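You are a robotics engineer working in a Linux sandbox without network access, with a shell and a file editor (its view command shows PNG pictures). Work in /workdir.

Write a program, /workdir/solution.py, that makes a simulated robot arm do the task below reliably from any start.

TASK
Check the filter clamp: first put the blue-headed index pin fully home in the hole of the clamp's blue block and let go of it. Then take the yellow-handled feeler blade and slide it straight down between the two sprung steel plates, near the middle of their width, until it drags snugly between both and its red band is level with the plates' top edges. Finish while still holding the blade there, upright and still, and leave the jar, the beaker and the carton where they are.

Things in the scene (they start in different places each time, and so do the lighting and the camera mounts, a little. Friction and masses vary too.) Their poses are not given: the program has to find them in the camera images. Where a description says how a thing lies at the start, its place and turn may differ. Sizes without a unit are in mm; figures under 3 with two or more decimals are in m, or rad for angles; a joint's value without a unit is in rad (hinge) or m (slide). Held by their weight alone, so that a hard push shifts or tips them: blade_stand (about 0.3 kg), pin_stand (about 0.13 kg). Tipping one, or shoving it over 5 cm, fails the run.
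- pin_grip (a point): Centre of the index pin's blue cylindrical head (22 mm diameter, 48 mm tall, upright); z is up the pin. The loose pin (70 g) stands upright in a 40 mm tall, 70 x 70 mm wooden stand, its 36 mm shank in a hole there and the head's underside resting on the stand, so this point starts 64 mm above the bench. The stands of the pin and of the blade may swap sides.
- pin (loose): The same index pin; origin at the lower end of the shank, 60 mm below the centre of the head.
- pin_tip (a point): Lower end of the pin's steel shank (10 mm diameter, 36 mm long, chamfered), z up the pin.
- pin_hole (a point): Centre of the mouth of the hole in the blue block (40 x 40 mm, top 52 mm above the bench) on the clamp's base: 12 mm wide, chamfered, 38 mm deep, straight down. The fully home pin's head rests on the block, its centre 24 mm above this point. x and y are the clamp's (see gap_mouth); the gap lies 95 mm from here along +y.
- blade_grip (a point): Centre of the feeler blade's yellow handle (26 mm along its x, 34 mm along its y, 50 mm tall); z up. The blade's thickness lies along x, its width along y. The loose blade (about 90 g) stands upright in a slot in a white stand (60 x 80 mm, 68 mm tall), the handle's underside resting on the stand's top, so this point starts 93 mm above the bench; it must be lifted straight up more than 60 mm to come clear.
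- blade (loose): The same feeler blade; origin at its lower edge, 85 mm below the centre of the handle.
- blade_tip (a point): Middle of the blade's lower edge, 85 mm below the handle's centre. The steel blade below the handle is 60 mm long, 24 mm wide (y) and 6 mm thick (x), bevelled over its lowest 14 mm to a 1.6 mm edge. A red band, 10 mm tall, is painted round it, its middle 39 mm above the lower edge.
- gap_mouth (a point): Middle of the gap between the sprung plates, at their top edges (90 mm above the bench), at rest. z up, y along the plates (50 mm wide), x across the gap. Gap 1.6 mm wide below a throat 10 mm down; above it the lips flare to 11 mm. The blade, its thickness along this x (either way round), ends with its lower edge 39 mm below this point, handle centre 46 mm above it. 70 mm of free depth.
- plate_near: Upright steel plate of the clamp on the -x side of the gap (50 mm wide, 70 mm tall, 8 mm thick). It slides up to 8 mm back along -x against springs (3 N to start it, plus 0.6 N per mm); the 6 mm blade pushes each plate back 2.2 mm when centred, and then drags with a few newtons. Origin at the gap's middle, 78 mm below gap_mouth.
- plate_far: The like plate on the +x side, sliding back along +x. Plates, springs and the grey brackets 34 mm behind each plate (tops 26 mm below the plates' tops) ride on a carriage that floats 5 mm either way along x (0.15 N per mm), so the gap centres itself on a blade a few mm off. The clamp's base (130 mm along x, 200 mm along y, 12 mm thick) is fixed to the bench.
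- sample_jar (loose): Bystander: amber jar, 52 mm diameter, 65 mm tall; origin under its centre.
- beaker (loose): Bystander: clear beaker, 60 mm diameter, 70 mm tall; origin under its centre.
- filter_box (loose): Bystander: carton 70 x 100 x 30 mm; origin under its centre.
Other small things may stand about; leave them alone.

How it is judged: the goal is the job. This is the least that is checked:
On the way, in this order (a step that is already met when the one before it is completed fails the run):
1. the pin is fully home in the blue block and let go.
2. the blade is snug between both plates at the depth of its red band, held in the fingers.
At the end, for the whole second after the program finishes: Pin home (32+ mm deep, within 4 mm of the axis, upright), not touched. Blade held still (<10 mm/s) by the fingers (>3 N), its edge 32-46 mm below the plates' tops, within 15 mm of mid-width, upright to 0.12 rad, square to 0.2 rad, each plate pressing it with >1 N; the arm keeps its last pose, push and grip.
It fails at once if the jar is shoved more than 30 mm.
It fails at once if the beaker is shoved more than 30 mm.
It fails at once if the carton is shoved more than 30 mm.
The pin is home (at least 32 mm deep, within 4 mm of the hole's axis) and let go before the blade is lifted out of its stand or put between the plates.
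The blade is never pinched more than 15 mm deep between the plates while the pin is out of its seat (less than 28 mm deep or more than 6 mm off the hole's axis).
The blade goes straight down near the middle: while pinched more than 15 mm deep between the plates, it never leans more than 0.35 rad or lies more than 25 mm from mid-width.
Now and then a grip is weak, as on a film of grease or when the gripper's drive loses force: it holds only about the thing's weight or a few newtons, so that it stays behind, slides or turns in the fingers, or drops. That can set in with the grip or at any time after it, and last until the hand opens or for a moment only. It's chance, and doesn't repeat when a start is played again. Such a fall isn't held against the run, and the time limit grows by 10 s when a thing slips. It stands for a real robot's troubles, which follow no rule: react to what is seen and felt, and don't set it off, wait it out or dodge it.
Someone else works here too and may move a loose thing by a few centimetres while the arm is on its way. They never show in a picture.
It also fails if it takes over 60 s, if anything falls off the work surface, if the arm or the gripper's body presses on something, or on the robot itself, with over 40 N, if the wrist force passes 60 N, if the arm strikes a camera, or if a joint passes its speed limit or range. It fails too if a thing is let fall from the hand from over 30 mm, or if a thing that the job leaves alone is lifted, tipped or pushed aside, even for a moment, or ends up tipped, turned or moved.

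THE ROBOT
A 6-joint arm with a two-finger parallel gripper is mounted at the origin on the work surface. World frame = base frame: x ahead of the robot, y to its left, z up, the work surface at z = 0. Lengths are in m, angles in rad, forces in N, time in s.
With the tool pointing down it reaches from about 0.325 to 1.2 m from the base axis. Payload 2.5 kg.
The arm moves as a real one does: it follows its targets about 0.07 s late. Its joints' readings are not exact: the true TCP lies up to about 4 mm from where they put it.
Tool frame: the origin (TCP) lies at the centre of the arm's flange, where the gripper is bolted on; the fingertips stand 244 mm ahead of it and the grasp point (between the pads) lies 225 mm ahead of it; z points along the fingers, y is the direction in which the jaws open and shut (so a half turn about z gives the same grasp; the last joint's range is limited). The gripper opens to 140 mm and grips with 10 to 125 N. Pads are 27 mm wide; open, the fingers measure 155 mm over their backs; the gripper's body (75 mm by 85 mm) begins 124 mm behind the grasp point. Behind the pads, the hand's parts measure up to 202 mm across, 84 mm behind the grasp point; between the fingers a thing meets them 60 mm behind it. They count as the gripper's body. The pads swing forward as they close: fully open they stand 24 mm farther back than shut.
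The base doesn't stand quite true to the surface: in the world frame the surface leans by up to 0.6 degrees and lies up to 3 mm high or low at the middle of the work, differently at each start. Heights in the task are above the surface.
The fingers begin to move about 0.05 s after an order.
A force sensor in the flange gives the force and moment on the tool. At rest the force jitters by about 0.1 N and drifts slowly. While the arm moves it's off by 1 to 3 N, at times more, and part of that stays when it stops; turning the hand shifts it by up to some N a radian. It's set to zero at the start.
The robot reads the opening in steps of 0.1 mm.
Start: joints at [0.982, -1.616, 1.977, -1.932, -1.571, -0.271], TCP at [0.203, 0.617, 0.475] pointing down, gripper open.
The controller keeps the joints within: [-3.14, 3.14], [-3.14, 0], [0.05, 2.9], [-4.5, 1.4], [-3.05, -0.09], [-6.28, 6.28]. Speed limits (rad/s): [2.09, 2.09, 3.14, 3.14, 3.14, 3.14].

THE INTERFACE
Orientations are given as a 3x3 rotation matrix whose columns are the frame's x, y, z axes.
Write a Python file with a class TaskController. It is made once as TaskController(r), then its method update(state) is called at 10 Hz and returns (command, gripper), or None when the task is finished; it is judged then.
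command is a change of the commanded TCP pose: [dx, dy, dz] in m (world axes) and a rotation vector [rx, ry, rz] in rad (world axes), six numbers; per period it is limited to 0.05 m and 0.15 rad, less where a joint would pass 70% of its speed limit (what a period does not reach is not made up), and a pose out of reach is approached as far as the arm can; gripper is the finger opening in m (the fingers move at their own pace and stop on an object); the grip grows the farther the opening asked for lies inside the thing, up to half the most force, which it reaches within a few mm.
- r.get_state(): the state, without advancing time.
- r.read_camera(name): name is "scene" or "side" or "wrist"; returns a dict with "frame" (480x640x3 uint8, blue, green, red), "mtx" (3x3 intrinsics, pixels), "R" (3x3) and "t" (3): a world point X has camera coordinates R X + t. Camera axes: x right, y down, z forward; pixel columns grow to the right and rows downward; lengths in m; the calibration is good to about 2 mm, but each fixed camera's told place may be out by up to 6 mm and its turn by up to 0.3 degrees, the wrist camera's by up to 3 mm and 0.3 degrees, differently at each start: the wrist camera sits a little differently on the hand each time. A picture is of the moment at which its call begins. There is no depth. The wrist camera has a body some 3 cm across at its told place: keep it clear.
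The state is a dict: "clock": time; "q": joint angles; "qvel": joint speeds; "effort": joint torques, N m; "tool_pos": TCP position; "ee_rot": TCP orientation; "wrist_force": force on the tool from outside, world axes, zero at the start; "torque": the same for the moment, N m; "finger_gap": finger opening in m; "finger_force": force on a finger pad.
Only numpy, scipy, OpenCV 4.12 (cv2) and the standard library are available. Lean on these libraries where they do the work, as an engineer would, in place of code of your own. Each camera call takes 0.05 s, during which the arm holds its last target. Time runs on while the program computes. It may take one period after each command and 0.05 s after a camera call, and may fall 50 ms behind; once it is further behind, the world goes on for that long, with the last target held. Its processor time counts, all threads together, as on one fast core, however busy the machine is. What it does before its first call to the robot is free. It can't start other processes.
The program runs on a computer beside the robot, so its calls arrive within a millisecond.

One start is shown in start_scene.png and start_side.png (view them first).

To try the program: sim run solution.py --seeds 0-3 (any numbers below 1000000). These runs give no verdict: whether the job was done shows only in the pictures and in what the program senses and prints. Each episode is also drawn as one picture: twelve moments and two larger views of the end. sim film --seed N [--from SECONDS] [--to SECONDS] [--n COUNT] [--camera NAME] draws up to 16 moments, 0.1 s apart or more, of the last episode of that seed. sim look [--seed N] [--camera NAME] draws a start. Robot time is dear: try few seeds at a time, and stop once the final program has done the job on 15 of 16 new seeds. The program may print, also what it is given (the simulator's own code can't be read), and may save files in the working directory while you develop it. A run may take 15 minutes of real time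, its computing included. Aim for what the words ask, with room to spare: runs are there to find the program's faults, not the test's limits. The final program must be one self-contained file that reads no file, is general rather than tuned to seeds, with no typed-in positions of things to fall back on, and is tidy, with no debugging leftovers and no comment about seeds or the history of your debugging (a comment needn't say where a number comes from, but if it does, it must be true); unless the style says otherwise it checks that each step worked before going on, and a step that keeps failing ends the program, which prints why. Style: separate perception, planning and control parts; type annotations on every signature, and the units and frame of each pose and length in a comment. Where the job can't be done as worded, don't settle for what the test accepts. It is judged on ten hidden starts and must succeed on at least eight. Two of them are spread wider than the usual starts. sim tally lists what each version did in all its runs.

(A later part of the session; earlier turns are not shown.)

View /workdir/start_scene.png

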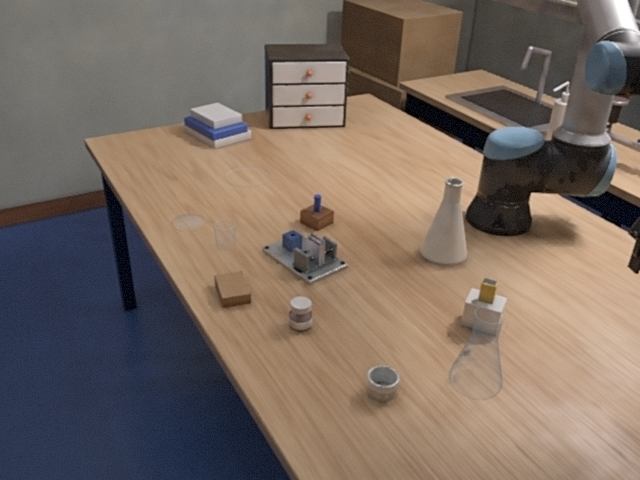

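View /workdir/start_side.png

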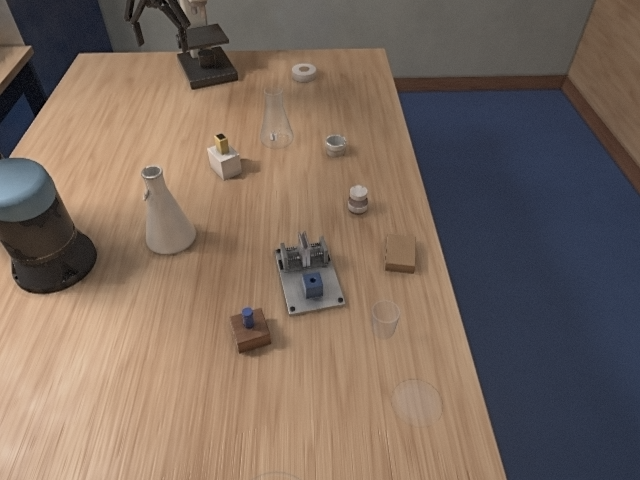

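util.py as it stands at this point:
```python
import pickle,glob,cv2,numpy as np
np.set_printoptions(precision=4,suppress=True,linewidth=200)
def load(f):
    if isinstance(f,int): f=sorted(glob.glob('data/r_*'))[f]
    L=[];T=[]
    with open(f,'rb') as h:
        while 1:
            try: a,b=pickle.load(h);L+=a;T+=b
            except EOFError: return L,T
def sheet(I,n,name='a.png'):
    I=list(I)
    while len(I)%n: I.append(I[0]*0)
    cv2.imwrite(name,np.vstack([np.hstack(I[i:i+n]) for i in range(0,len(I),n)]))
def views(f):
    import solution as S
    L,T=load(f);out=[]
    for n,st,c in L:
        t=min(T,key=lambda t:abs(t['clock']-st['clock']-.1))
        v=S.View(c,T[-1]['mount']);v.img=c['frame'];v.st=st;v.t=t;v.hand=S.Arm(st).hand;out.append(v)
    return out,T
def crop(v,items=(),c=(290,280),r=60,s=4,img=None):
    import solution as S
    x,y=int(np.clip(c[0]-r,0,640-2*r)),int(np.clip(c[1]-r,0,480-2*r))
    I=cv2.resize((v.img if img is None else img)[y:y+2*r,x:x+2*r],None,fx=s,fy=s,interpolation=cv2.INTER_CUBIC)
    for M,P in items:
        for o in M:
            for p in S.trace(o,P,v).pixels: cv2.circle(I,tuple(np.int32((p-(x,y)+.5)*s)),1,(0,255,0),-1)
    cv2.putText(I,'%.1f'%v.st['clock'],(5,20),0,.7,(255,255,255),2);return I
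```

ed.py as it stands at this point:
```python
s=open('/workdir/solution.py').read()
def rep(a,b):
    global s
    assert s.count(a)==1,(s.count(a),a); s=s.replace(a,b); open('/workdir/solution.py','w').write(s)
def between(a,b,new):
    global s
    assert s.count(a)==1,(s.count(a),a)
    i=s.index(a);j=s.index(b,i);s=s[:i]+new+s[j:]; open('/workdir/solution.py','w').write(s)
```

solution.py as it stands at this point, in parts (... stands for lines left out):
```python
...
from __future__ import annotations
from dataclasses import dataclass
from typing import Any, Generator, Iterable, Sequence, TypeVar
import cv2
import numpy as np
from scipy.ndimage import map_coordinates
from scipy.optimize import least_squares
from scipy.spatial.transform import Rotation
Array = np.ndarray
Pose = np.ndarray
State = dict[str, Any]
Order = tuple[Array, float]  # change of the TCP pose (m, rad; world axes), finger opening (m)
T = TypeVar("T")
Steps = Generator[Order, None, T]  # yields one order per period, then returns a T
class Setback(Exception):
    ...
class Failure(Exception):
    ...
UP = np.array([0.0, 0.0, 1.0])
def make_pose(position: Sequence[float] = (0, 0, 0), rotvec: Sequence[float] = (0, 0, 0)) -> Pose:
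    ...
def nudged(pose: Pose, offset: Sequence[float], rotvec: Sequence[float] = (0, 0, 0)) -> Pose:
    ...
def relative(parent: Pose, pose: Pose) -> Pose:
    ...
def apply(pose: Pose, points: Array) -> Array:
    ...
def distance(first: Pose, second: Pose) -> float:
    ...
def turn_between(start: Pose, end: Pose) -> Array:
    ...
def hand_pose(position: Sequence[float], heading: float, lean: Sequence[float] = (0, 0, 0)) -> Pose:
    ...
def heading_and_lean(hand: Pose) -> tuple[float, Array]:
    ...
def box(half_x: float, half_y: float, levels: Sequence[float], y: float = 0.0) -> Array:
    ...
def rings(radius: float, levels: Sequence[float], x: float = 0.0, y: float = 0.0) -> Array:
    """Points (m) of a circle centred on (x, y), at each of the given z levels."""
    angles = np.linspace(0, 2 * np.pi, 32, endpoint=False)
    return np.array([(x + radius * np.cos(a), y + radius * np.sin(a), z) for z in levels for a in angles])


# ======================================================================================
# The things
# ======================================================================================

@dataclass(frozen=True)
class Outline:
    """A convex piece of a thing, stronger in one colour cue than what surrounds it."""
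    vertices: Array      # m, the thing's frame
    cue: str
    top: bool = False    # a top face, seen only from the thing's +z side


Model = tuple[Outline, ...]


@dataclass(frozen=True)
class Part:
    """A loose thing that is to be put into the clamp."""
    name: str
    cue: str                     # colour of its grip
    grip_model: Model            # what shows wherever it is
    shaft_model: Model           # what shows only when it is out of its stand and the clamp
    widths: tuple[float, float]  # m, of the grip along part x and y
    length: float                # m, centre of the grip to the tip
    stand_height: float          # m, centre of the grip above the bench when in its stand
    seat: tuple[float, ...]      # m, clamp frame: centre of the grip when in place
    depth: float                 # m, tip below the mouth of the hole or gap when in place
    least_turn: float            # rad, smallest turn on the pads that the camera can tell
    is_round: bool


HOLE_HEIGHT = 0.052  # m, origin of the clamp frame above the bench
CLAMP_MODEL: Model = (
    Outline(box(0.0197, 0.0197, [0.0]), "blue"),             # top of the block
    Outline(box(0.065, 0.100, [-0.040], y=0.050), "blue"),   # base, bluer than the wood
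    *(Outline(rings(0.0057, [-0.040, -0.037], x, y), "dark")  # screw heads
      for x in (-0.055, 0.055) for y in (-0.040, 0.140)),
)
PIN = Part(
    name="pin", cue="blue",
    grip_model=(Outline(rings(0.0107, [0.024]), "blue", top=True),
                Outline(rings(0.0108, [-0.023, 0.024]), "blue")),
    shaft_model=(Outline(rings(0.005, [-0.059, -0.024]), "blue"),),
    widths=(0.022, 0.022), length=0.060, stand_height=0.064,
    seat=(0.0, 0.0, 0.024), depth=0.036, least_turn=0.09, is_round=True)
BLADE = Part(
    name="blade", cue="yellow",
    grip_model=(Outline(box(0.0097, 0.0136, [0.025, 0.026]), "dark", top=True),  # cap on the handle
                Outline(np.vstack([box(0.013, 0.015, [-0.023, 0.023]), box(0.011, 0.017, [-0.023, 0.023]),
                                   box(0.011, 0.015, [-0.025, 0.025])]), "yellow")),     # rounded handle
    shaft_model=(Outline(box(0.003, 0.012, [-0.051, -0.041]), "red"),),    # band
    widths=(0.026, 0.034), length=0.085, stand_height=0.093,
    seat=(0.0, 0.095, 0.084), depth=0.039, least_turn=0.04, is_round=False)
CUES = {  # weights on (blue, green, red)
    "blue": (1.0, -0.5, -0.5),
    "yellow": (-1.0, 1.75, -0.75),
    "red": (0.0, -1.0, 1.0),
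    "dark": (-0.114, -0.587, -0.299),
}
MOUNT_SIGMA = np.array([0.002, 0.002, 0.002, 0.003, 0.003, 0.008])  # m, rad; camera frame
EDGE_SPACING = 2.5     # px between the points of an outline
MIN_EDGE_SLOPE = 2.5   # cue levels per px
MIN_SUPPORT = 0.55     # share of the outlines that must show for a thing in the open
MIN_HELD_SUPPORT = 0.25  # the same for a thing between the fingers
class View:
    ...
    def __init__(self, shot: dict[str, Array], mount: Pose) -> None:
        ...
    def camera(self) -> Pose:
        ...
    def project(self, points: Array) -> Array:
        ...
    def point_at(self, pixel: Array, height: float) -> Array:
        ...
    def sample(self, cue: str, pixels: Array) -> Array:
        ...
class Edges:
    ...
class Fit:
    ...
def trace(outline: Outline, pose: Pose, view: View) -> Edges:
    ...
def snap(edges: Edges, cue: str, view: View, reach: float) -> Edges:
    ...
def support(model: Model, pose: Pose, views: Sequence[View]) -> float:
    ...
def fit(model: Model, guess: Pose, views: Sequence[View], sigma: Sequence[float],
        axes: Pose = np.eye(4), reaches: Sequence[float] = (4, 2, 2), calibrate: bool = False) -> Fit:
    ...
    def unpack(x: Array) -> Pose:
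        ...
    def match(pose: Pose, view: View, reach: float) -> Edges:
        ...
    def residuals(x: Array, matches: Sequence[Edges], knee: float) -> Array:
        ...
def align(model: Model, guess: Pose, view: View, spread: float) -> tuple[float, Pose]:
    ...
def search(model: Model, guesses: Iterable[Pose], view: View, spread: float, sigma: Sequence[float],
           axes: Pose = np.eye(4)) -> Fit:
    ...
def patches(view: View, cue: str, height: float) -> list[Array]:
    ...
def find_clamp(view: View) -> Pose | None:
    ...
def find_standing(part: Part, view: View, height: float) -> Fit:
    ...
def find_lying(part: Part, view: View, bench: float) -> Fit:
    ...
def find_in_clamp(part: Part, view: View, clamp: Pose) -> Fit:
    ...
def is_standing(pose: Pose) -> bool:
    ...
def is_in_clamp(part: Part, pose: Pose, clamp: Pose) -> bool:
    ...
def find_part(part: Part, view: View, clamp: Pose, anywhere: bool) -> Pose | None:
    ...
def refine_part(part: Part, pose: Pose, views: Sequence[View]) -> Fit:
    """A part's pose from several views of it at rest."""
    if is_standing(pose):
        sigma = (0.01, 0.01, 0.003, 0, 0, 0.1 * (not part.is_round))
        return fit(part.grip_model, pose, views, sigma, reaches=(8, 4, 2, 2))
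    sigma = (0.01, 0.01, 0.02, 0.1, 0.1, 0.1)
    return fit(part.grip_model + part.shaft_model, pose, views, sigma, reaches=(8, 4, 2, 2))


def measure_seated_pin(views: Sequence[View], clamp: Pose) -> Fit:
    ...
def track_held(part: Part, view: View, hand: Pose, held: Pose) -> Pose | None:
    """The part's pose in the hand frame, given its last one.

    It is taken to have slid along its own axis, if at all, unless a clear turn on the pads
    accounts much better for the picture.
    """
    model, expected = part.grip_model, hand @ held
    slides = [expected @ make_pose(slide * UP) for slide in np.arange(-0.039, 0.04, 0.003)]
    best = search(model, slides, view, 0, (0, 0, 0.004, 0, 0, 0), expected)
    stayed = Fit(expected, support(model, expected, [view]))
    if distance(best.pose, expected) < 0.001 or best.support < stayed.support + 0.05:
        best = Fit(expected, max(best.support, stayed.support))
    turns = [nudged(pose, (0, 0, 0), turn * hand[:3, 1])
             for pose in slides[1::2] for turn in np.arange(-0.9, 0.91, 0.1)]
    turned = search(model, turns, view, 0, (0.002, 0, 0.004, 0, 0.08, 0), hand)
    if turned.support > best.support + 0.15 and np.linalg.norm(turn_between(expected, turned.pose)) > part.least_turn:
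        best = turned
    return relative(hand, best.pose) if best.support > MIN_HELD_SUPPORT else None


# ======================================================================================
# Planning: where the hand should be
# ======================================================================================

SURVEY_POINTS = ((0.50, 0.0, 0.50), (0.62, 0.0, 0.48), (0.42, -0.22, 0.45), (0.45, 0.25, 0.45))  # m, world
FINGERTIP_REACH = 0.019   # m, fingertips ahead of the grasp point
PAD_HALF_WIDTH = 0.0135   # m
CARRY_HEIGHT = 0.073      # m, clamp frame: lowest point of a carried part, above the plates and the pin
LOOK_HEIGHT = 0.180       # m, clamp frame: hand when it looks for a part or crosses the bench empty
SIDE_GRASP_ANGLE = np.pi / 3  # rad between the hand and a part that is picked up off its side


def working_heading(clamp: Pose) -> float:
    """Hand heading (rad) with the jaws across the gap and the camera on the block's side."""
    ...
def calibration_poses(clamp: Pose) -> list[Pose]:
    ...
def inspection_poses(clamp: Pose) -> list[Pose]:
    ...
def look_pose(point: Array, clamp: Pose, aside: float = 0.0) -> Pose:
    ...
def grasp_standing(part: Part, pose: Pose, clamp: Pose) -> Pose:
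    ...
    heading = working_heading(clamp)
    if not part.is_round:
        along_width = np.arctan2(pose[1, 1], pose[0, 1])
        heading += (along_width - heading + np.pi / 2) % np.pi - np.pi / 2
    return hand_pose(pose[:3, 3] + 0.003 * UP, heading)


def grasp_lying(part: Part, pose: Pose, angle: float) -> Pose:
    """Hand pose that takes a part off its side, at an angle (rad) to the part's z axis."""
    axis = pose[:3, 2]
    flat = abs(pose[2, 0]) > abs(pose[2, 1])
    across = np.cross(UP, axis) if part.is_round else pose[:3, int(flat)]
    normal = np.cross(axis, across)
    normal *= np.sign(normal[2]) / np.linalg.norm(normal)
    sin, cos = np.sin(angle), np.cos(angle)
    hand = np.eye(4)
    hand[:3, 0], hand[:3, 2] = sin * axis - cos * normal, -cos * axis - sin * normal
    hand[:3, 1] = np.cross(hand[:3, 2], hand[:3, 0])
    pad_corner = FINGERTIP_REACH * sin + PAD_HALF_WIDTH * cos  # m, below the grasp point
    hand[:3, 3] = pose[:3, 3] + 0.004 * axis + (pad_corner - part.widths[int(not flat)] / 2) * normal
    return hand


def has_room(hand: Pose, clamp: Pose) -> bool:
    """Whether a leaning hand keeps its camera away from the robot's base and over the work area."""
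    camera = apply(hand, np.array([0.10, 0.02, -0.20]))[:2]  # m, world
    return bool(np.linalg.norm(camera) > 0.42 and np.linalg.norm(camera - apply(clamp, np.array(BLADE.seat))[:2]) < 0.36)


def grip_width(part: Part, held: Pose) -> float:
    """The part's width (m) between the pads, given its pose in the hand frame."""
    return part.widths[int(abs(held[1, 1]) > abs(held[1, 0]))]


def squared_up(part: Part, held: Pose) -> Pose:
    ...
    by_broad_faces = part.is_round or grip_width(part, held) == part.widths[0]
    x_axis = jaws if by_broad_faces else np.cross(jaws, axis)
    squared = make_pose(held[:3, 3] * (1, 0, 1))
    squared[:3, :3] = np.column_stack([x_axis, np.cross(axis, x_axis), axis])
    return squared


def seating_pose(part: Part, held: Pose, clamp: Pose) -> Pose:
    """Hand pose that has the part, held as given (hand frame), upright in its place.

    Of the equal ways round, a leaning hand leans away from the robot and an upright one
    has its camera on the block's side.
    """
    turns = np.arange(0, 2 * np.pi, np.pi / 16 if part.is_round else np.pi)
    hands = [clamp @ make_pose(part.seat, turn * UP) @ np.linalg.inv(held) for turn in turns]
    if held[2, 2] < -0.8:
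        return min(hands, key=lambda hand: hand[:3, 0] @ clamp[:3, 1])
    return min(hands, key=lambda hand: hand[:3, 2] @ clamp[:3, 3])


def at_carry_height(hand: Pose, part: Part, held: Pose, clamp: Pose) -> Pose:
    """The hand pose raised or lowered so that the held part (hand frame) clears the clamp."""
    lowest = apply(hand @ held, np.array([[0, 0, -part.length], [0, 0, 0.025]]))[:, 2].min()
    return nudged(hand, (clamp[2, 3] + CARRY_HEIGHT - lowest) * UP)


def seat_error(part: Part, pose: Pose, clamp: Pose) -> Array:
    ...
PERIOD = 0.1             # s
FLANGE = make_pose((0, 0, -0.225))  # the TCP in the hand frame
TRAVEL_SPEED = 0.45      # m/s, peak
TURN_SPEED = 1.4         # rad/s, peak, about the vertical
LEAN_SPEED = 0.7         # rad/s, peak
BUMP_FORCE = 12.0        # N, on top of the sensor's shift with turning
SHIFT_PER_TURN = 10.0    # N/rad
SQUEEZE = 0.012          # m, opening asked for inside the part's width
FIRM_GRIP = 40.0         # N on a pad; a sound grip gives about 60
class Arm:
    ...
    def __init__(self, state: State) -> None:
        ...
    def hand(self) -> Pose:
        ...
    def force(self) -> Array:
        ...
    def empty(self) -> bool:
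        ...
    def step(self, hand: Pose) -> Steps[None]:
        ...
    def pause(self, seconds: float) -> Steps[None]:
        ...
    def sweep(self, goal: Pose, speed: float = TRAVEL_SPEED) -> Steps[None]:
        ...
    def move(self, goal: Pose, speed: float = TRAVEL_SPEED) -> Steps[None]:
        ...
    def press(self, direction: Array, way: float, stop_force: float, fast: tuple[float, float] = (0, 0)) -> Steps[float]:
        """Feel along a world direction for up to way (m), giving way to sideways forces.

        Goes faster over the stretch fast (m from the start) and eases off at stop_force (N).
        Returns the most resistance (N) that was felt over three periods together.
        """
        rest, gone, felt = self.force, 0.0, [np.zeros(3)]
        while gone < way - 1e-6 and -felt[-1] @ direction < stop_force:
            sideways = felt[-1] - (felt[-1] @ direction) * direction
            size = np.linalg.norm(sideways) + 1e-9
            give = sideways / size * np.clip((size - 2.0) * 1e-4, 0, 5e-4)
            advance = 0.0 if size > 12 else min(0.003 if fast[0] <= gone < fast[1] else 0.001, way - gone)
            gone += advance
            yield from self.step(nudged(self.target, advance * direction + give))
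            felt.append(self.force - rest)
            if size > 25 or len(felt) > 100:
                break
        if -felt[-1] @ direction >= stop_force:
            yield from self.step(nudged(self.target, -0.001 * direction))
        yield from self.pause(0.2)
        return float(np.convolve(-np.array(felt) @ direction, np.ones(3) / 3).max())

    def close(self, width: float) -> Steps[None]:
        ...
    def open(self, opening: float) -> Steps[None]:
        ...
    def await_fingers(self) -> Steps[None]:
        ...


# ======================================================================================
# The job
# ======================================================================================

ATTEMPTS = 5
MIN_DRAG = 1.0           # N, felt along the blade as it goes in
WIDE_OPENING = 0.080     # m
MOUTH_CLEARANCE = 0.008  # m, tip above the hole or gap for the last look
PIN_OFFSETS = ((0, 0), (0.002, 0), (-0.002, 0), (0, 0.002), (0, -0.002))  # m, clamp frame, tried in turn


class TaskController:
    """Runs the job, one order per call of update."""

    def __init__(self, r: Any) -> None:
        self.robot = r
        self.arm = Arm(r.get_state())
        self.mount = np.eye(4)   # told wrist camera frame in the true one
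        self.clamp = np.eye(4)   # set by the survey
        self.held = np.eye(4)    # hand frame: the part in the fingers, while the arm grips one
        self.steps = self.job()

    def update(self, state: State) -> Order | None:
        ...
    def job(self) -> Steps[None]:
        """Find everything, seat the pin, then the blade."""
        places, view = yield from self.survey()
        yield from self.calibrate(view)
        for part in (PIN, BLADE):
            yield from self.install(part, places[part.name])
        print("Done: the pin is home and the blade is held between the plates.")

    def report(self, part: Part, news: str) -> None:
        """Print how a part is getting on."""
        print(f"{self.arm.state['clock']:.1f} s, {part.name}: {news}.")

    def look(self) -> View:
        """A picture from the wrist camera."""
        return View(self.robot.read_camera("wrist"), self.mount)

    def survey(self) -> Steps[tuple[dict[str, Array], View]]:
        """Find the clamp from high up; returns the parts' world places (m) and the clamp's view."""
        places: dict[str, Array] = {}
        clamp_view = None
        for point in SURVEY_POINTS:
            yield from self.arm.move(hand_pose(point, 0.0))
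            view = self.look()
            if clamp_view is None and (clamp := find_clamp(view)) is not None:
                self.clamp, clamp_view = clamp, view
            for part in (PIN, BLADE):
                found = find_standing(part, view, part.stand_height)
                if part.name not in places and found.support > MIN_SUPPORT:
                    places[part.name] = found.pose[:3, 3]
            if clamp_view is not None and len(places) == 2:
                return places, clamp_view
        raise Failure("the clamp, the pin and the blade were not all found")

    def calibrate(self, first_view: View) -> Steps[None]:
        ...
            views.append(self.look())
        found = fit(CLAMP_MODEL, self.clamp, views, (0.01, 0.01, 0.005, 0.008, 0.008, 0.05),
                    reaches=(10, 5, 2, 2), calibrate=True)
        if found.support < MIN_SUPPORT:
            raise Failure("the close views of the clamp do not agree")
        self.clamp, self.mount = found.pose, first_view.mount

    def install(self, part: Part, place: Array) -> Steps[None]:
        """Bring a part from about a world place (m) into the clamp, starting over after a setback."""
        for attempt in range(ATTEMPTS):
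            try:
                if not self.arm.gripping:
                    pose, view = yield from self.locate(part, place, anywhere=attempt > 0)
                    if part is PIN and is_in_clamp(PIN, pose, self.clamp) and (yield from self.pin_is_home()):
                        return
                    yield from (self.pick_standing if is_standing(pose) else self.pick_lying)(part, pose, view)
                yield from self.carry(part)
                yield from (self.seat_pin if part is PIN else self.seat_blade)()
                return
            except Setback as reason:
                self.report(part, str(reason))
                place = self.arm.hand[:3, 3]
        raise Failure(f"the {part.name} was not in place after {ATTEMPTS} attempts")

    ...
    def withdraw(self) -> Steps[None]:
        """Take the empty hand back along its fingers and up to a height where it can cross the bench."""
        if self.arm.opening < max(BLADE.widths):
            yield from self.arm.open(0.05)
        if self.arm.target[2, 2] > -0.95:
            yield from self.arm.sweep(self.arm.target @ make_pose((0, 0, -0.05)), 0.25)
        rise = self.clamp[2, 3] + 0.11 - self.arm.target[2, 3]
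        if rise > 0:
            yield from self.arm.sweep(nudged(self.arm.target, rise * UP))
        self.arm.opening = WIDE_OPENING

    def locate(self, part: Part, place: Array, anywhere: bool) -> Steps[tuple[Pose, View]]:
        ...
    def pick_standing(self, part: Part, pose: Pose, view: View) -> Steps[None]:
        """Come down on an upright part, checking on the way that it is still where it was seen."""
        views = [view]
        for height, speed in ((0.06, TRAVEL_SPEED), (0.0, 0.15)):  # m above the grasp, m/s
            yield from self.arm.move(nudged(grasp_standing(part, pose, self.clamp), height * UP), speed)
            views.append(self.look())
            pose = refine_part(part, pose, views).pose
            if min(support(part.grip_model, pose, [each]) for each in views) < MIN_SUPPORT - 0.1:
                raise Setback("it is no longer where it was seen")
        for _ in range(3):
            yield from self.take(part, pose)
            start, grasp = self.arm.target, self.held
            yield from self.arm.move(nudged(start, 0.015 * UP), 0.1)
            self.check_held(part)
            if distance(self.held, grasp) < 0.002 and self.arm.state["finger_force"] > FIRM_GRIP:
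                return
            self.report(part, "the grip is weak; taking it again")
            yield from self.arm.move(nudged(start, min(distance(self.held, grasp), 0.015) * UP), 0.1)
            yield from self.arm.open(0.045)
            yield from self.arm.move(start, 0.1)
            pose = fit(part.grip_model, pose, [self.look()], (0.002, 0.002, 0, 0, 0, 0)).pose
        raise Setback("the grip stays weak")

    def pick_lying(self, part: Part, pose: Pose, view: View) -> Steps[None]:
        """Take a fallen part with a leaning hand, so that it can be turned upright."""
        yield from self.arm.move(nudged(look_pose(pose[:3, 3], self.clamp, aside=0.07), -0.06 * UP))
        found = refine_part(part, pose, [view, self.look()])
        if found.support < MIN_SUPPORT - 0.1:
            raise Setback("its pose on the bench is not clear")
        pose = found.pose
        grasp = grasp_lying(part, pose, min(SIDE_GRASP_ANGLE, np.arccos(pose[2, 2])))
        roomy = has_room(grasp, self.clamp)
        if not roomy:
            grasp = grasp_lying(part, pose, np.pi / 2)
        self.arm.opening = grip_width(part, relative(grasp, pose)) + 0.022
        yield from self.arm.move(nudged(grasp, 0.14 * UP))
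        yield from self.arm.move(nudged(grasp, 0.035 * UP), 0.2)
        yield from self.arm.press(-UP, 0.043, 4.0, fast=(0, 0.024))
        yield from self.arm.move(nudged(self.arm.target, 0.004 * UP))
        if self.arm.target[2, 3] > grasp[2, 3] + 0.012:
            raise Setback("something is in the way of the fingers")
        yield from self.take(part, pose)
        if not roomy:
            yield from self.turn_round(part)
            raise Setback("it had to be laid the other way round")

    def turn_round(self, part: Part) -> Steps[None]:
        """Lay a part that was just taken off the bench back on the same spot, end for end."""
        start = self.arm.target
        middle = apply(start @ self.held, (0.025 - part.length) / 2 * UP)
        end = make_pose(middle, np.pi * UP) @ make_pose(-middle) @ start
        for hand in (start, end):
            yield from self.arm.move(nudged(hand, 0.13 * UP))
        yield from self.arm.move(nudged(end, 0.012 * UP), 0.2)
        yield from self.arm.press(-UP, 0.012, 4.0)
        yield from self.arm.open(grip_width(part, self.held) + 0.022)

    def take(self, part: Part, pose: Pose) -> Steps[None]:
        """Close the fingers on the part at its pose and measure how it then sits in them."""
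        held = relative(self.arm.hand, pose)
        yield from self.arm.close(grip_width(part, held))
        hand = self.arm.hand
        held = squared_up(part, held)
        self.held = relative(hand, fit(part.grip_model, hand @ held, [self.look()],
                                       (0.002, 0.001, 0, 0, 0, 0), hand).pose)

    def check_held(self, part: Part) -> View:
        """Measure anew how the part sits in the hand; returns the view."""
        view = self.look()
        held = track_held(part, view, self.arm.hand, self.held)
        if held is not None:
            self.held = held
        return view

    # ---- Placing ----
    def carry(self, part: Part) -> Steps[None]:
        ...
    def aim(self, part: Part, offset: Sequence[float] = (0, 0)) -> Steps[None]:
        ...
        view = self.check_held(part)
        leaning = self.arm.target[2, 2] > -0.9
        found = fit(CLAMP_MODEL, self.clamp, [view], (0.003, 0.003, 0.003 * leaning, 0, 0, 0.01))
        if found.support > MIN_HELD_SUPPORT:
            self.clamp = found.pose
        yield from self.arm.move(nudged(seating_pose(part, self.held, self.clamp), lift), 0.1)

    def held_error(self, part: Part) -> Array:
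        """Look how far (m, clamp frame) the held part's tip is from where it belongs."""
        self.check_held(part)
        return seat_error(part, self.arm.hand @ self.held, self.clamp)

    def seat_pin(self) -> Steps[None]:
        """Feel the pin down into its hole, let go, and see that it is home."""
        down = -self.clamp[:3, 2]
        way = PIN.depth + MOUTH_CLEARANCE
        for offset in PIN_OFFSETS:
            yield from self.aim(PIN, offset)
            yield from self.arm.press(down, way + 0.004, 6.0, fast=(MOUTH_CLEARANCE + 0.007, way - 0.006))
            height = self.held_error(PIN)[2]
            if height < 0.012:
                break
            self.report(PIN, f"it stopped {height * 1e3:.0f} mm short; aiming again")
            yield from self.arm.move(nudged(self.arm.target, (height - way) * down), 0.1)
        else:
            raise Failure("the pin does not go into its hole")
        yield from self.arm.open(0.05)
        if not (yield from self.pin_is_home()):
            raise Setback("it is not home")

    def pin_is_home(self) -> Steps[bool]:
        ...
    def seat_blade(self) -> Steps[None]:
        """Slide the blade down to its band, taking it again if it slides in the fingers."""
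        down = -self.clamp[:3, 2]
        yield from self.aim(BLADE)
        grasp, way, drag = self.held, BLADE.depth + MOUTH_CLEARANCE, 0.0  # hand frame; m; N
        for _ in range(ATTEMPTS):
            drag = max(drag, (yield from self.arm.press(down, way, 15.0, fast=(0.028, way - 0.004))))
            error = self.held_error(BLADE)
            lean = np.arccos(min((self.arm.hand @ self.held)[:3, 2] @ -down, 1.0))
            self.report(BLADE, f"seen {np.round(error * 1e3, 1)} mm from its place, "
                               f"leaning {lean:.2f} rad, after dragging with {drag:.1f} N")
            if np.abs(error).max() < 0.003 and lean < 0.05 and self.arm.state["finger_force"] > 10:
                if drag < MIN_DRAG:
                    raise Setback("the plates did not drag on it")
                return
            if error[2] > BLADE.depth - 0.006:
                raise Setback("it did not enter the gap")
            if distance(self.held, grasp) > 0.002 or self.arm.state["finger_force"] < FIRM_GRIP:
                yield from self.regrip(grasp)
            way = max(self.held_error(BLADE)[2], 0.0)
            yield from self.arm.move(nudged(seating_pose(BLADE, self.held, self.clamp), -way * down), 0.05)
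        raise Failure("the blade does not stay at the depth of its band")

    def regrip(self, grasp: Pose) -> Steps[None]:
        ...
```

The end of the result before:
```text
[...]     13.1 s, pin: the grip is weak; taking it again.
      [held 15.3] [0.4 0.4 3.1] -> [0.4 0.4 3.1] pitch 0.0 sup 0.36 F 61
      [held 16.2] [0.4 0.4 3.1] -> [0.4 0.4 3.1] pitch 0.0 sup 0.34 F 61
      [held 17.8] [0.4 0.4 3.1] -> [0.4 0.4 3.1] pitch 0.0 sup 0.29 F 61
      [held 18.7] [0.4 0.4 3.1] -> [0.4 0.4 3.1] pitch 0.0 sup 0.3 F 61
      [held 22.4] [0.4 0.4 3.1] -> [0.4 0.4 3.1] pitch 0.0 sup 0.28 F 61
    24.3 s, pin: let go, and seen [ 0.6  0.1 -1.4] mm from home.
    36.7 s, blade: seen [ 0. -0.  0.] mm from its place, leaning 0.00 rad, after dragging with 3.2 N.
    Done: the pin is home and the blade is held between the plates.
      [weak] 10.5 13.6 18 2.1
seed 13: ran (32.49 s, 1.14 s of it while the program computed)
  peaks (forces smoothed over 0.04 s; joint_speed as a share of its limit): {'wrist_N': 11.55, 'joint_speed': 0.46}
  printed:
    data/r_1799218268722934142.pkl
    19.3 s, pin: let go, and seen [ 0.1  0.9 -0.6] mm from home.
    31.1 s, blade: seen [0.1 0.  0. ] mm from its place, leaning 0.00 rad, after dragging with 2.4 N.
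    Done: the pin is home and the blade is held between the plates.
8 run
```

```bash
cd /workdir; cat > t12.py <<'E'
from util import *
from solution import *
V,T=views('data/r_1799218115555055904.pkl');V=V[-7:];C=V[0].t['clamp']
M=PIN.grip_model+PIN.shaft_model
P=find_part(PIN,V[0],C,True);F=refine_part(PIN,P,V[:2]);P=F.pose;print(relative(C,P),F.support)
I=[crop(v,[(M,P)],c=v.project(apply(P,-.015*UP)),r=60,s=4) for v in V[:2]]
for v in V[2:]:
    H=v.t['held'];print(H[:3,3],H[:3,2],v.t['clamp'][:3,3]);I.append(crop(v,[(M,v.hand@H),(CLAMP_MODEL,v.t['clamp'])],c=(285,295),r=80,s=3))
I.append(crop(V[-1],c=(285,295),r=80,s=3))
V,T=views('data/r_1799218148402494260.pkl');V=V[-2:];C=V[0].t['clamp'];M=BLADE.grip_model+BLADE.shaft_model
P=find_part(BLADE,V[0],C,True);F=refine_part(BLADE,P,V[:2]);P=F.pose;print(relative(C,P),F.support)
I+=[crop(v,[(M,P)],c=v.project(apply(P,-.025*UP)),r=60,s=4) for v in V[:2]]
sheet(I,4)
E
python3 t12.py
```

View /workdir/a.png

```text
[[ 0.1415  0.9606  0.2394  0.0007]
 [-0.0731  0.2513 -0.9651  0.1797]
 [-0.9872  0.119   0.1058 -0.037 ]
 [ 0.      0.      0.      1.    ]] 0.5521166574738003
[0.0029 0.0004 0.0099] [ 0.8661  0.     -0.5   ] [ 0.6046 -0.0811  0.0476]
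[0.0029 0.0004 0.0099] [ 0.8661  0.     -0.5   ] [ 0.6046 -0.0811  0.0476]
[0.0047 0.0004 0.0134] [ 0.7852  0.     -0.6193] [ 0.6046 -0.0811  0.0476]
[0.0047 0.0004 0.0134] [ 0.7852 -0.     -0.6193] [ 0.6046 -0.0811  0.0476]
[0.0047 0.0004 0.0134] [ 0.7852  0.     -0.6193] [ 0.6054 -0.0811  0.0479]
[[-0.8968 -0.0429 -0.4403  0.0303]
 [-0.4411  0.0111  0.8974  0.0316]
 [-0.0336  0.999  -0.0288 -0.0247]
 [ 0.      0.      0.      1.    ]] 0.8029435746901501
```

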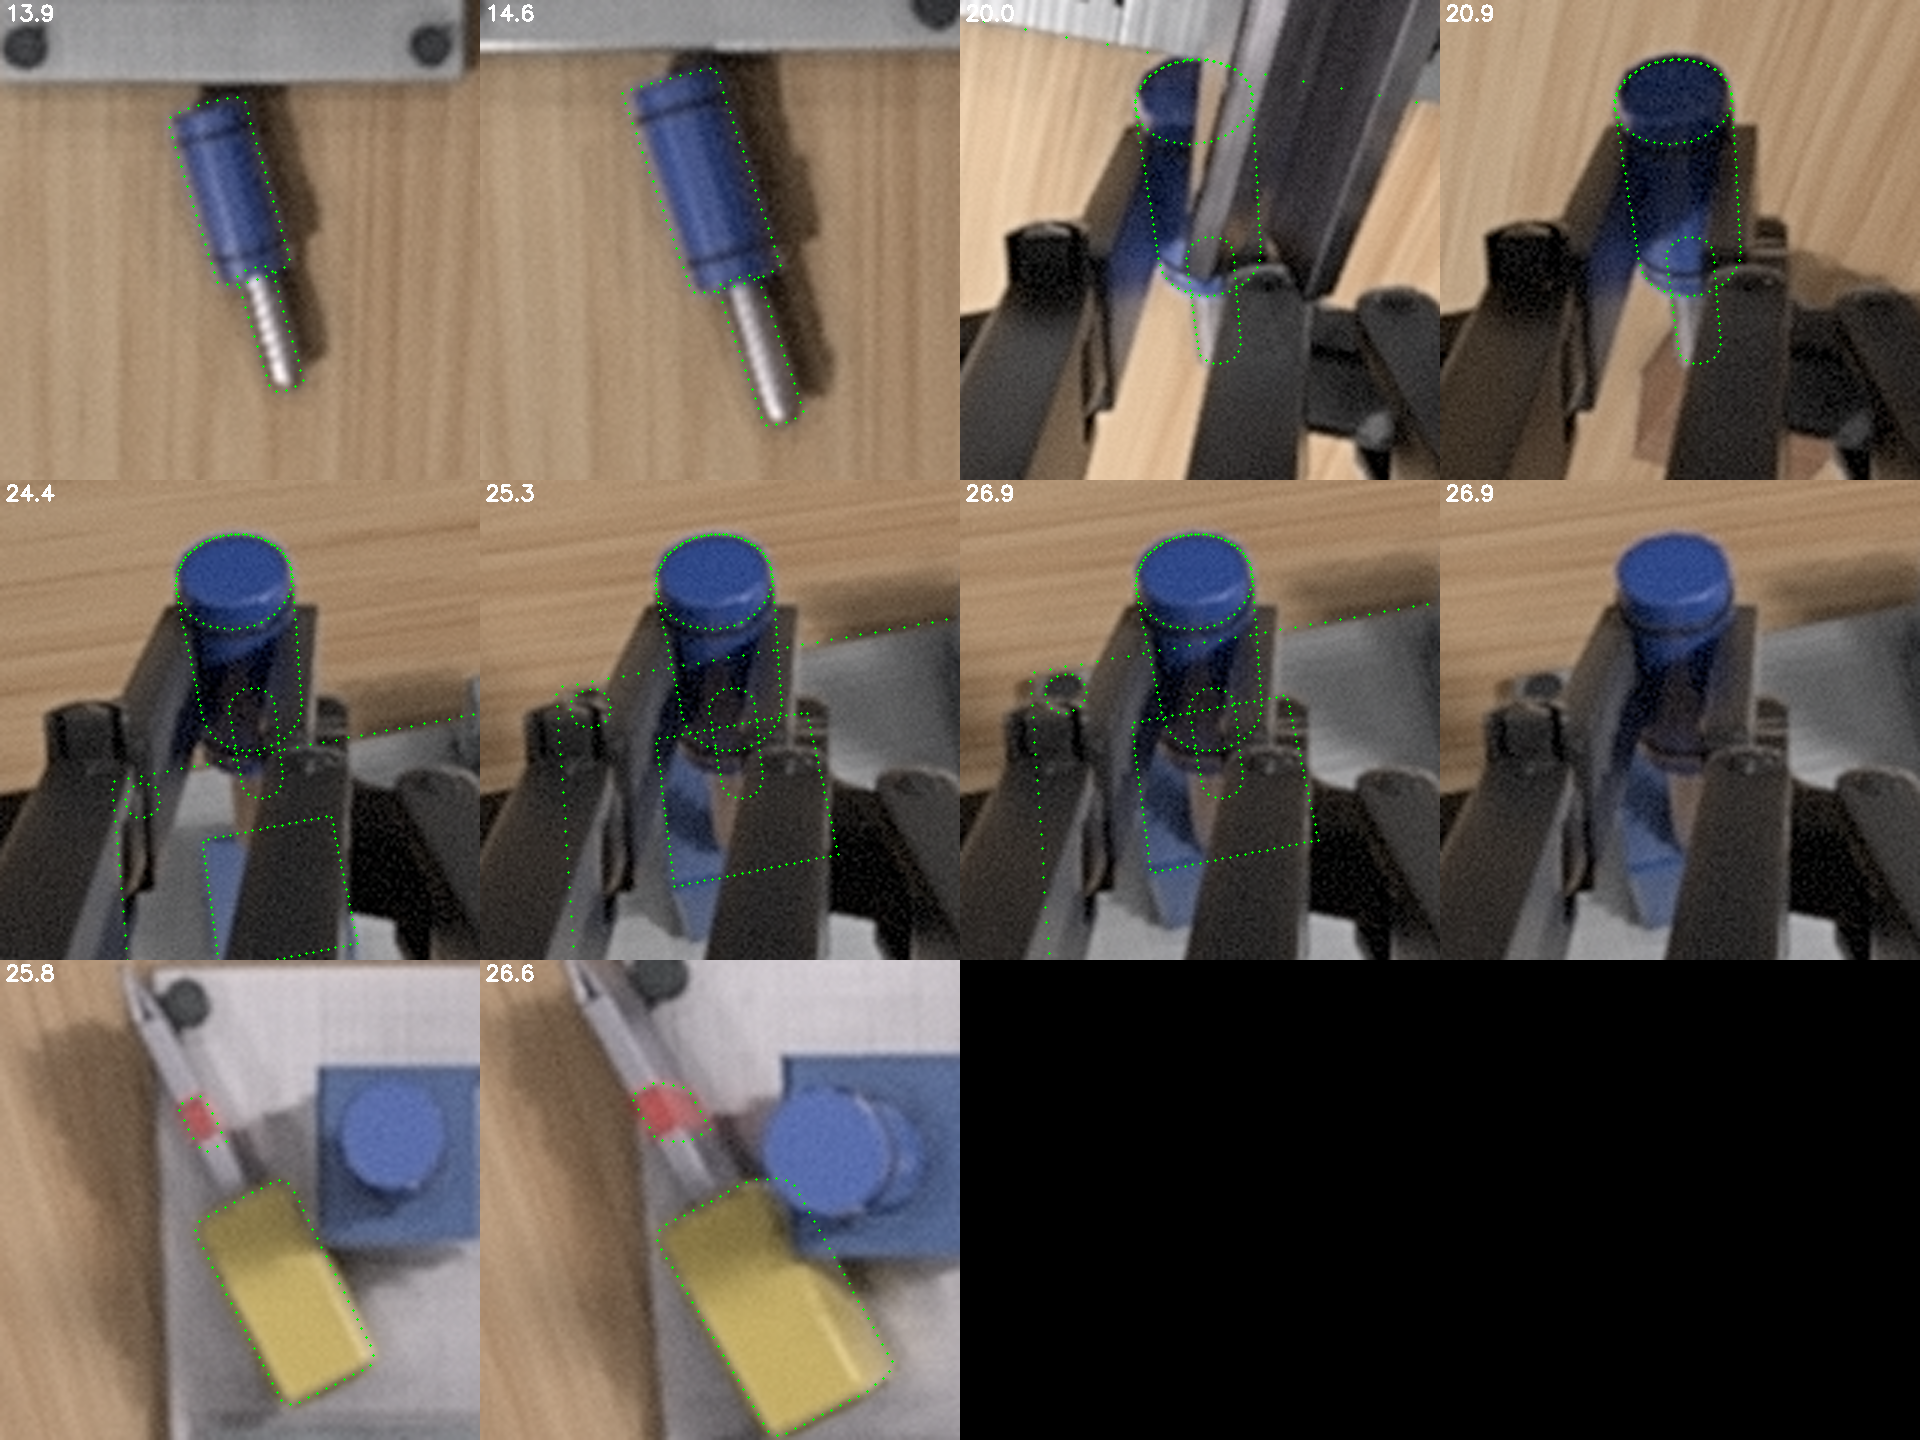

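```bash
cd /workdir; python3 - <<'E'
from ed import *
rep("sigma = (0.01, 0.01, 0.02, 0.1, 0.1, 0.1)","sigma = (0.01, 0.01, 0.02, 0.3, 0.3, 0.1)")
rep('''    if turned.support > best.support + 0.15 and np.linalg.norm(turn_between(expected, turned.pose)) > part.least_turn:
        best = turned''','''    clear = np.linalg.norm(turn_between(expected, turned.pose)) > part.least_turn
    if clear and turned.support > best.support + 0.15:
        best = turned''')
rep("least_turn=0.09","least_turn=0.2")
rep("    stand_height: float          # m, centre of the grip above the bench when in its stand\n","    half_height: float           # m, centre of the grip to either of its ends\n    stand_height: float          # m, centre of the grip above the bench when in its stand\n")
rep("length=0.060, stand","length=0.060, half_height=0.024, stand")
rep("length=0.085, stand","length=0.085, half_height=0.025, stand")
rep("[0, 0, 0.025]]))[:, 2].min()","[0, 0, part.half_height]]))[:, 2].min()")
rep('''PIN = Part(''','''CLAMP_COLUMNS = (  # m, clamp frame: half extent in x, least y, most y, top
    (0.020, -0.020, 0.020, 0.0),     # block
    (0.060, 0.064, 0.126, 0.012),    # carriage and brackets
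    (0.013, 0.068, 0.122, 0.038),    # plates
)
STAND_RADIUS = 0.050  # m, encloses either stand
PIN = Part(''')
between('def grasp_lying','def grip_width','''def fallen_look_poses(point: Array, clamp: Pose) -> list[Pose]:
    """Hand poses for two more views, from different sides, of a part lying at a world point (m)."""
    above = look_pose(point, clamp)
    return [above @ make_pose(offset) for offset in ((-0.02, -0.12, 0.06), (0.06, 0.0, 0.07))]


def grasp_lying(part: Part, pose: Pose, angle: float, along: float = 0.004) -> Pose:
    """Hand pose that takes a part off its side, with the pads' corners level with its underside.

    The hand is at an angle (rad) to the part's z axis, and along (m) that axis from its centre.
    """
    axis = pose[:3, 2]
    flat = abs(pose[2, 0]) > abs(pose[2, 1])
    across = np.cross(UP, axis) if part.is_round else pose[:3, int(flat)]
    normal = np.cross(axis, across)
    normal *= np.sign(normal[2]) / np.linalg.norm(normal)
    sin, cos = np.sin(angle), np.cos(angle)
    hand = np.eye(4)
    hand[:3, 0], hand[:3, 2] = sin * axis - cos * normal, -cos * axis - sin * normal
    hand[:3, 1] = np.cross(hand[:3, 2], hand[:3, 0])
    pad_corner = FINGERTIP_REACH * sin + PAD_HALF_WIDTH * abs(cos)  # m, below the grasp point
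    hand[:3, 3] = pose[:3, 3] + along * axis + (pad_corner - part.widths[int(not flat)] / 2) * normal
    return hand


def hand_hull(opening: float) -> Array:
    """Points (m, hand frame) over the fingers, the body and the camera, at an opening (m)."""
    depths = np.arange(-FINGERTIP_REACH, 0.20, 0.008)  # m behind the grasp point
    half_x = np.interp(depths, (0.04, 0.06, 0.115, 0.124), (PAD_HALF_WIDTH, 0.02, 0.02, 0.038))
    outer = np.interp(depths, (0.035, 0.05, 0.084, 0.14), (opening / 2 + 0.008, opening / 2 + 0.03, 0.072, 0.045))
    inner = np.where(depths < 0.06, opening / 2, 0.0)
    points = [(i * x, j * y, -depth) for depth, x, *span in zip(depths, half_x, inner, outer)
              for y in np.linspace(*span, 4) for i in (-1, 0, 1) for j in (-1, 1)]
    return np.vstack([points, CAMERA_CORNER])


def clearance(hand: Pose, opening: float, clamp: Pose, standing: Sequence[tuple[Part, Array]]) -> float:
    """Room (m) between the hand, at an opening (m), and the clamp or the stands.

    standing lists where the parts' centres (m, world) are or were when upright.
    """
    world = apply(hand, hand_hull(opening))
    x, y, z = apply(np.linalg.inv(clamp), world).T
    gaps = [np.max([abs(x) - half_x, low - y, y - high, z - top], axis=0) for half_x, low, high, top in CLAMP_COLUMNS]
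    for part, centre in standing:
        radius, height = np.linalg.norm(world[:, :2] - centre[:2], axis=1), world[:, 2] - centre[2]
        if not is_in_clamp(part, make_pose(centre), clamp):
            gaps.append(np.maximum(radius - STAND_RADIUS, height + part.half_height + 0.004))
        gaps.append(np.maximum(radius - max(part.widths) * 0.6, height - part.half_height))
    return float(np.min(gaps))


def over_work_area(hand: Pose, clamp: Pose) -> bool:
    """Whether a leaning hand keeps away from the robot's base and from the bench's unseen margins."""
    camera, middle = apply(hand, CAMERA_CORNER)[:2], apply(clamp, np.array(BLADE.seat))[:2]  # m, world
    return bool(np.linalg.norm(camera) > 0.42 and np.linalg.norm(camera - middle) < 0.36)


def plan_side_grasp(part: Part, pose: Pose, clamp: Pose,
                    standing: Sequence[tuple[Part, Array]]) -> tuple[Pose, float, bool]:
    """A free grasp of a fallen part: hand pose, opening (m), and whether it can go into the clamp so held."""
    vertical = np.arccos(pose[2, 2])  # rad, the angle at which the hand points straight down
    choices = [(min(SIDE_GRASP_ANGLE, vertical), along) for along in (0.004, 0.010)]
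    choices += [(vertical + lean, along) for lean in (0, 0.25, -0.25, 0.5) for along in (0, 0.012, -0.012, 0.02)]
    for least in (0.004, 0.001):  # m of room
        for angle, along in choices:
            hand = grasp_lying(part, pose, angle, along)
            for spare in (0.020, 0.010):  # m, opening beyond the part's width
                opening = grip_width(part, relative(hand, pose)) + spare
                if ((hand[2, 2] < -0.99 or over_work_area(hand, clamp))
                        and clearance(hand, opening, clamp, standing) > least):
                    return hand, opening, angle <= SIDE_GRASP_ANGLE
    raise Failure(f"the {part.name} has fallen where the fingers cannot get at it")


def resting_pose(part: Part, held: Pose, home: Array) -> Pose:
    """Hand pose that lays the held part (hand frame) on its stand, tip towards the robot.

    home is the part's centre (m, world) when it stood there.
    """
    outward = np.array([*home[:2], 0.0]) / np.linalg.norm(home[:2])
    lean = np.arctan2(held[2, 2], held[0, 2])  # rad about the hand's y, which levels the part
    hand = hand_pose((0, 0, 0), np.arctan2(outward[1], outward[0])) @ make_pose(rotvec=(0, -lean, 0))
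    thickness = sum(part.widths) - grip_width(part, held)
    centre = home + (thickness / 2 - part.half_height) * UP + 0.02 * outward
    return nudged(hand, centre - (hand @ held)[:3, 3])


''')
rep("CARRY_HEIGHT =","CAMERA_CORNER = np.array([0.10, 0.02, -0.19])  # m, hand frame\nCARRY_HEIGHT =")
between('    def pick_lying','    def take(','''    def pick_lying(self, part: Part, pose: Pose, view: View) -> Steps[None]:
        """Take a fallen part with a leaning hand, so that it can be turned upright."""
        views = [view]
        for station in fallen_look_poses(pose[:3, 3], self.clamp):
            yield from self.arm.move(station)
            views.append(self.look())
            found = refine_part(part, pose, views)
            pose = found.pose
        if found.support < MIN_SUPPORT - 0.15:
            raise Setback("it is not clear how it lies")
        standing = [(each, self.homes[each.name]) for each in (PIN, BLADE)]
        if part is BLADE:
            standing.append((PIN, apply(self.clamp, np.array(PIN.seat))))
        grasp, self.arm.opening, final = plan_side_grasp(part, pose, self.clamp, standing)
        yield from self.arm.move(nudged(grasp, max(self.clamp[2, 3] + 0.11 - grasp[2, 3], 0.04) * UP))
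        yield from self.arm.move(nudged(grasp, 0.03 * UP), 0.15)
        yield from self.feel_and_take(part, pose, grasp)
        if not final:
            yield from self.regrasp_on_stand(part)

    def feel_and_take(self, part: Part, pose: Pose, grasp: Pose) -> Steps[None]:
        """Lower the fingertips until they touch what a lying part rests on, ease up and take it."""
        way = self.arm.target[2, 3] - grasp[2, 3]
        yield from self.arm.press(-UP, way + 0.003, 4.0, fast=(0, way - 0.010))
        if self.arm.target[2, 3] > grasp[2, 3] + 0.009:
            raise Setback("something is in the way of the fingers")
        yield from self.arm.move(nudged(self.arm.target, 0.003 * UP))
        yield from self.take(part, pose)

    def regrasp_on_stand(self, part: Part) -> Steps[None]:
        """Lay the held part on its stand, where there is room, and take it again with a leaning hand."""
        rest = resting_pose(part, self.held, self.homes[part.name])
        for hand in (self.arm.target, rest):
            yield from self.arm.move(at_carry_height(hand, part, self.held, self.clamp, margin=0.02))
        yield from self.arm.move(nudged(rest, 0.012 * UP), 0.2)
        yield from self.arm.press(-UP, 0.017, 4.0, fast=(0, 0.005))
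        pose = self.arm.hand @ self.held
        yield from self.arm.open(grip_width(part, self.held) + 0.014)
        yield from self.arm.move(nudged(self.arm.target, 0.012 * UP))
        views = [self.look()]
        yield from self.arm.move(nudged(grasp_lying(part, pose, SIDE_GRASP_ANGLE), 0.012 * UP))
        pose = refine_part(part, pose, [*views, self.look()]).pose
        grasp = grasp_lying(part, pose, SIDE_GRASP_ANGLE)
        yield from self.arm.move(nudged(grasp, 0.008 * UP), 0.1)
        yield from self.feel_and_take(part, pose, grasp)

''')
rep("held: Pose, clamp: Pose) -> Pose:\n    \"\"\"The hand pose raised or lowered so that the held part (hand frame) clears the clamp.","held: Pose, clamp: Pose, margin: float = 0.0) -> Pose:\n    \"\"\"The hand pose raised or lowered so that the held part (hand frame) clears the clamp; margin in m.")
rep("CARRY_HEIGHT - lowest","CARRY_HEIGHT + margin - lowest")
rep('''        self.held = np.eye(4) ''','''        self.homes: dict[str, Array] = {}  # m, world: the parts' centres in their stands
        self.held = np.eye(4) ''')
rep('''        places, view = yield from self.survey()
        yield from self.calibrate(view)
        for part in (PIN, BLADE):
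            yield from self.install(part, places[part.name])''','''        view = yield from self.survey()
        yield from self.calibrate(view)
        for part in (PIN, BLADE):
            yield from self.install(part)''')
rep('''Steps[tuple[dict[str, Array], View]]:
        """Find the clamp from high up; returns the parts' world places (m) and the clamp's view."""
        places: dict[str, Array] = {}
''','''Steps[View]:
        """Find the clamp and the parts from high up; returns the view that showed the clamp."""
''')
rep('''part.name not in places and found.support > MIN_SUPPORT:
                    places[part.name] =''','''part.name not in self.homes and found.support > MIN_SUPPORT:
                    self.homes[part.name] =''')
rep('''len(places) == 2:
                return places, clamp_view''','''len(self.homes) == 2:
                return clamp_view''')
rep('''install(self, part: Part, place: Array) -> Steps[None]:
        """Bring a part from about a world place (m) into the clamp, starting over after a setback."""
''','''install(self, part: Part) -> Steps[None]:
        """Bring a part into the clamp, starting over after a setback."""
        place = self.homes[part.name]  # m, world: where to look for it first
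''')
rep('''                raise Setback("it is no longer where it was seen")
''','''                raise Setback("it is no longer where it was seen")
        if not is_in_clamp(part, pose, self.clamp):
            self.homes[part.name] = pose[:3, 3]
''')
rep("PIN_OFFSETS = ((0, 0), (0.002, 0), (-0.002, 0), (0, 0.002), (0, -0.002))  # m, clamp frame, tried in turn",
    "AIM_OFFSETS = (  # m along and across the pads, tried in turn when the tip misses the mouth\n    (0, 0), (0.004, 0), (-0.004, 0), (0.008, 0), (-0.008, 0), (0, 0.003), (0, -0.003))")
between('    def aim(','    def held_error','''    def aim(self, part: Part) -> Steps[None]:
        """Bring the tip just over the mouth, seeing it and the clamp in one picture."""
        lift = (part.depth + MOUTH_CLEARANCE) * self.clamp[:3, 2]
        yield from self.arm.move(nudged(seating_pose(part, self.held, self.clamp), lift), 0.2)
        view = self.check_held(part)
        leaning = self.arm.target[2, 2] > -0.9
        found = fit(CLAMP_MODEL, self.clamp, [view], (0.003, 0.003, 0.003 * leaning, 0, 0, 0.01))
        if found.support > MIN_HELD_SUPPORT:
            self.clamp = found.pose

    def enter(self, part: Part, fast_from: float, beyond: float, stop_force: float) -> Steps[float]:
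        """Press the part in from over the mouth, shifting the aim until its tip has gone in.

        It goes faster once fast_from (m) deep, and up to beyond (m) past its place or until
        it meets stop_force (N). Returns the resistance (N) felt on the way.
        """
        yield from self.aim(part)
        up, way = self.clamp[:3, 2], part.depth + MOUTH_CLEARANCE
        for along, across in AIM_OFFSETS:
            goal = seating_pose(part, self.held, self.clamp)
            shift = along * np.cross(goal[:3, 1], up) + across * goal[:3, 1]
            yield from self.arm.move(nudged(goal, way * up + shift), 0.1)
            felt = yield from self.arm.press(-up, way + beyond, stop_force, (MOUTH_CLEARANCE + fast_from, way - 0.005))
            short = self.held_error(part)[2]
            if short < part.depth - ENTERED_DEPTH:
                return felt
            self.report(part, f"it stopped {short * 1e3:.0f} mm short; aiming again")
            yield from self.arm.move(nudged(self.arm.target, (way - short) * up), 0.1)
        raise Failure(f"the {part.name} does not go into the clamp")

''')
between('''        down = -self.clamp[:3, 2]
        way = PIN.depth''','''        yield from self.arm.open(0.05)
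        if not''','''        yield from self.enter(PIN, fast_from=0.007, beyond=0.004, stop_force=6.0)
''')
between('''        down = -self.clamp[:3, 2]
        yield from self.aim(BLADE)''','''            error = self.held_error(BLADE)''','''        grasp = self.held  # hand frame
        drag = yield from self.enter(BLADE, fast_from=0.020, beyond=0.0, stop_force=12.0)
        down = -self.clamp[:3, 2]
        for _ in range(ATTEMPTS):
''')
rep('''            if error[2] > BLADE.depth - 0.006:
                raise Setback("it did not enter the gap")
''','')
rep('''-way * down), 0.05)
''','''-way * down), 0.05)
            drag = max(drag, (yield from self.arm.press(down, way, 12.0)))
''')
rep("MIN_DRAG = 1.0 ","ENTERED_DEPTH = 0.008    # m, tip below the mouth once it is safely inside\nMIN_DRAG = 1.0 ")
rep("way - gone)\n","way - gone)\n")
E
cat > t13.py <<'E'
from util import *
from solution import *
for f,part in(('data/r_1799218115555055904.pkl',PIN),('data/r_1799218148402494260.pkl',BLADE)):
    V,T=views(f);V=V[-7:] if part is PIN else V[-2:];C=V[0].t['clamp']
    P=find_part(part,V[0],C,True);F=refine_part(part,P,V[:2]);P=F.pose;print(relative(C,P)[:3,2:].T,F.support)
    st=[(PIN,apply(C,np.array(PIN.seat)))] if part is BLADE else []
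    h,o,fin=plan_side_grasp(part,P,C,st);H=squared_up(part,relative(h,P));print(H,o,fin,clearance(h,o,C,st))
    for a in (1.2,1.57,2):
        H=squared_up(part,relative(grasp_lying(part,P,a),P));r=resting_pose(part,H,np.array([.6,0,.09]));print((r@H)[:3,2:].T)
E
python3 t13.py
```

```text
[[ 0.2382 -0.9655  0.1057]
 [ 0.0007  0.1797 -0.0377]] 0.6008342526199669
[[ 0.      0.1068  0.9943  0.001 ]
 [ 1.     -0.     -0.      0.    ]
 [ 0.      0.9943 -0.1068  0.0093]
 [ 0.      0.      0.      1.    ]] 0.041999999999999996 False 0.02134977815289238
[[0.7374 0.     0.6755]
 [0.62   0.     0.077 ]]
[[1.     0.     0.0016]
 [0.62   0.     0.077 ]]
[[ 0.6536  0.     -0.7568]
 [ 0.62    0.      0.077 ]]
[[-0.4408  0.8973 -0.0245]
 [ 0.0303  0.0316 -0.0247]] 0.8029435746901501
Traceback (most recent call last):
  File "/workdir/t13.py", line 7, in <module>
    h,o,fin=plan_side_grasp(part,P,C,st);H=squared_up(part,relative(h,P));print(H,o,fin,clearance(h,o,C,st))
            ~~~~~~~~~~~~~~~^^^^^^^^^^^^^
  File "/workdir/solution.py", line 567, in plan_side_grasp
    raise Failure(f"the {part.name} has fallen where the fingers cannot get at it")
solution.Failure: the blade has fallen where the fingers cannot get at it
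```

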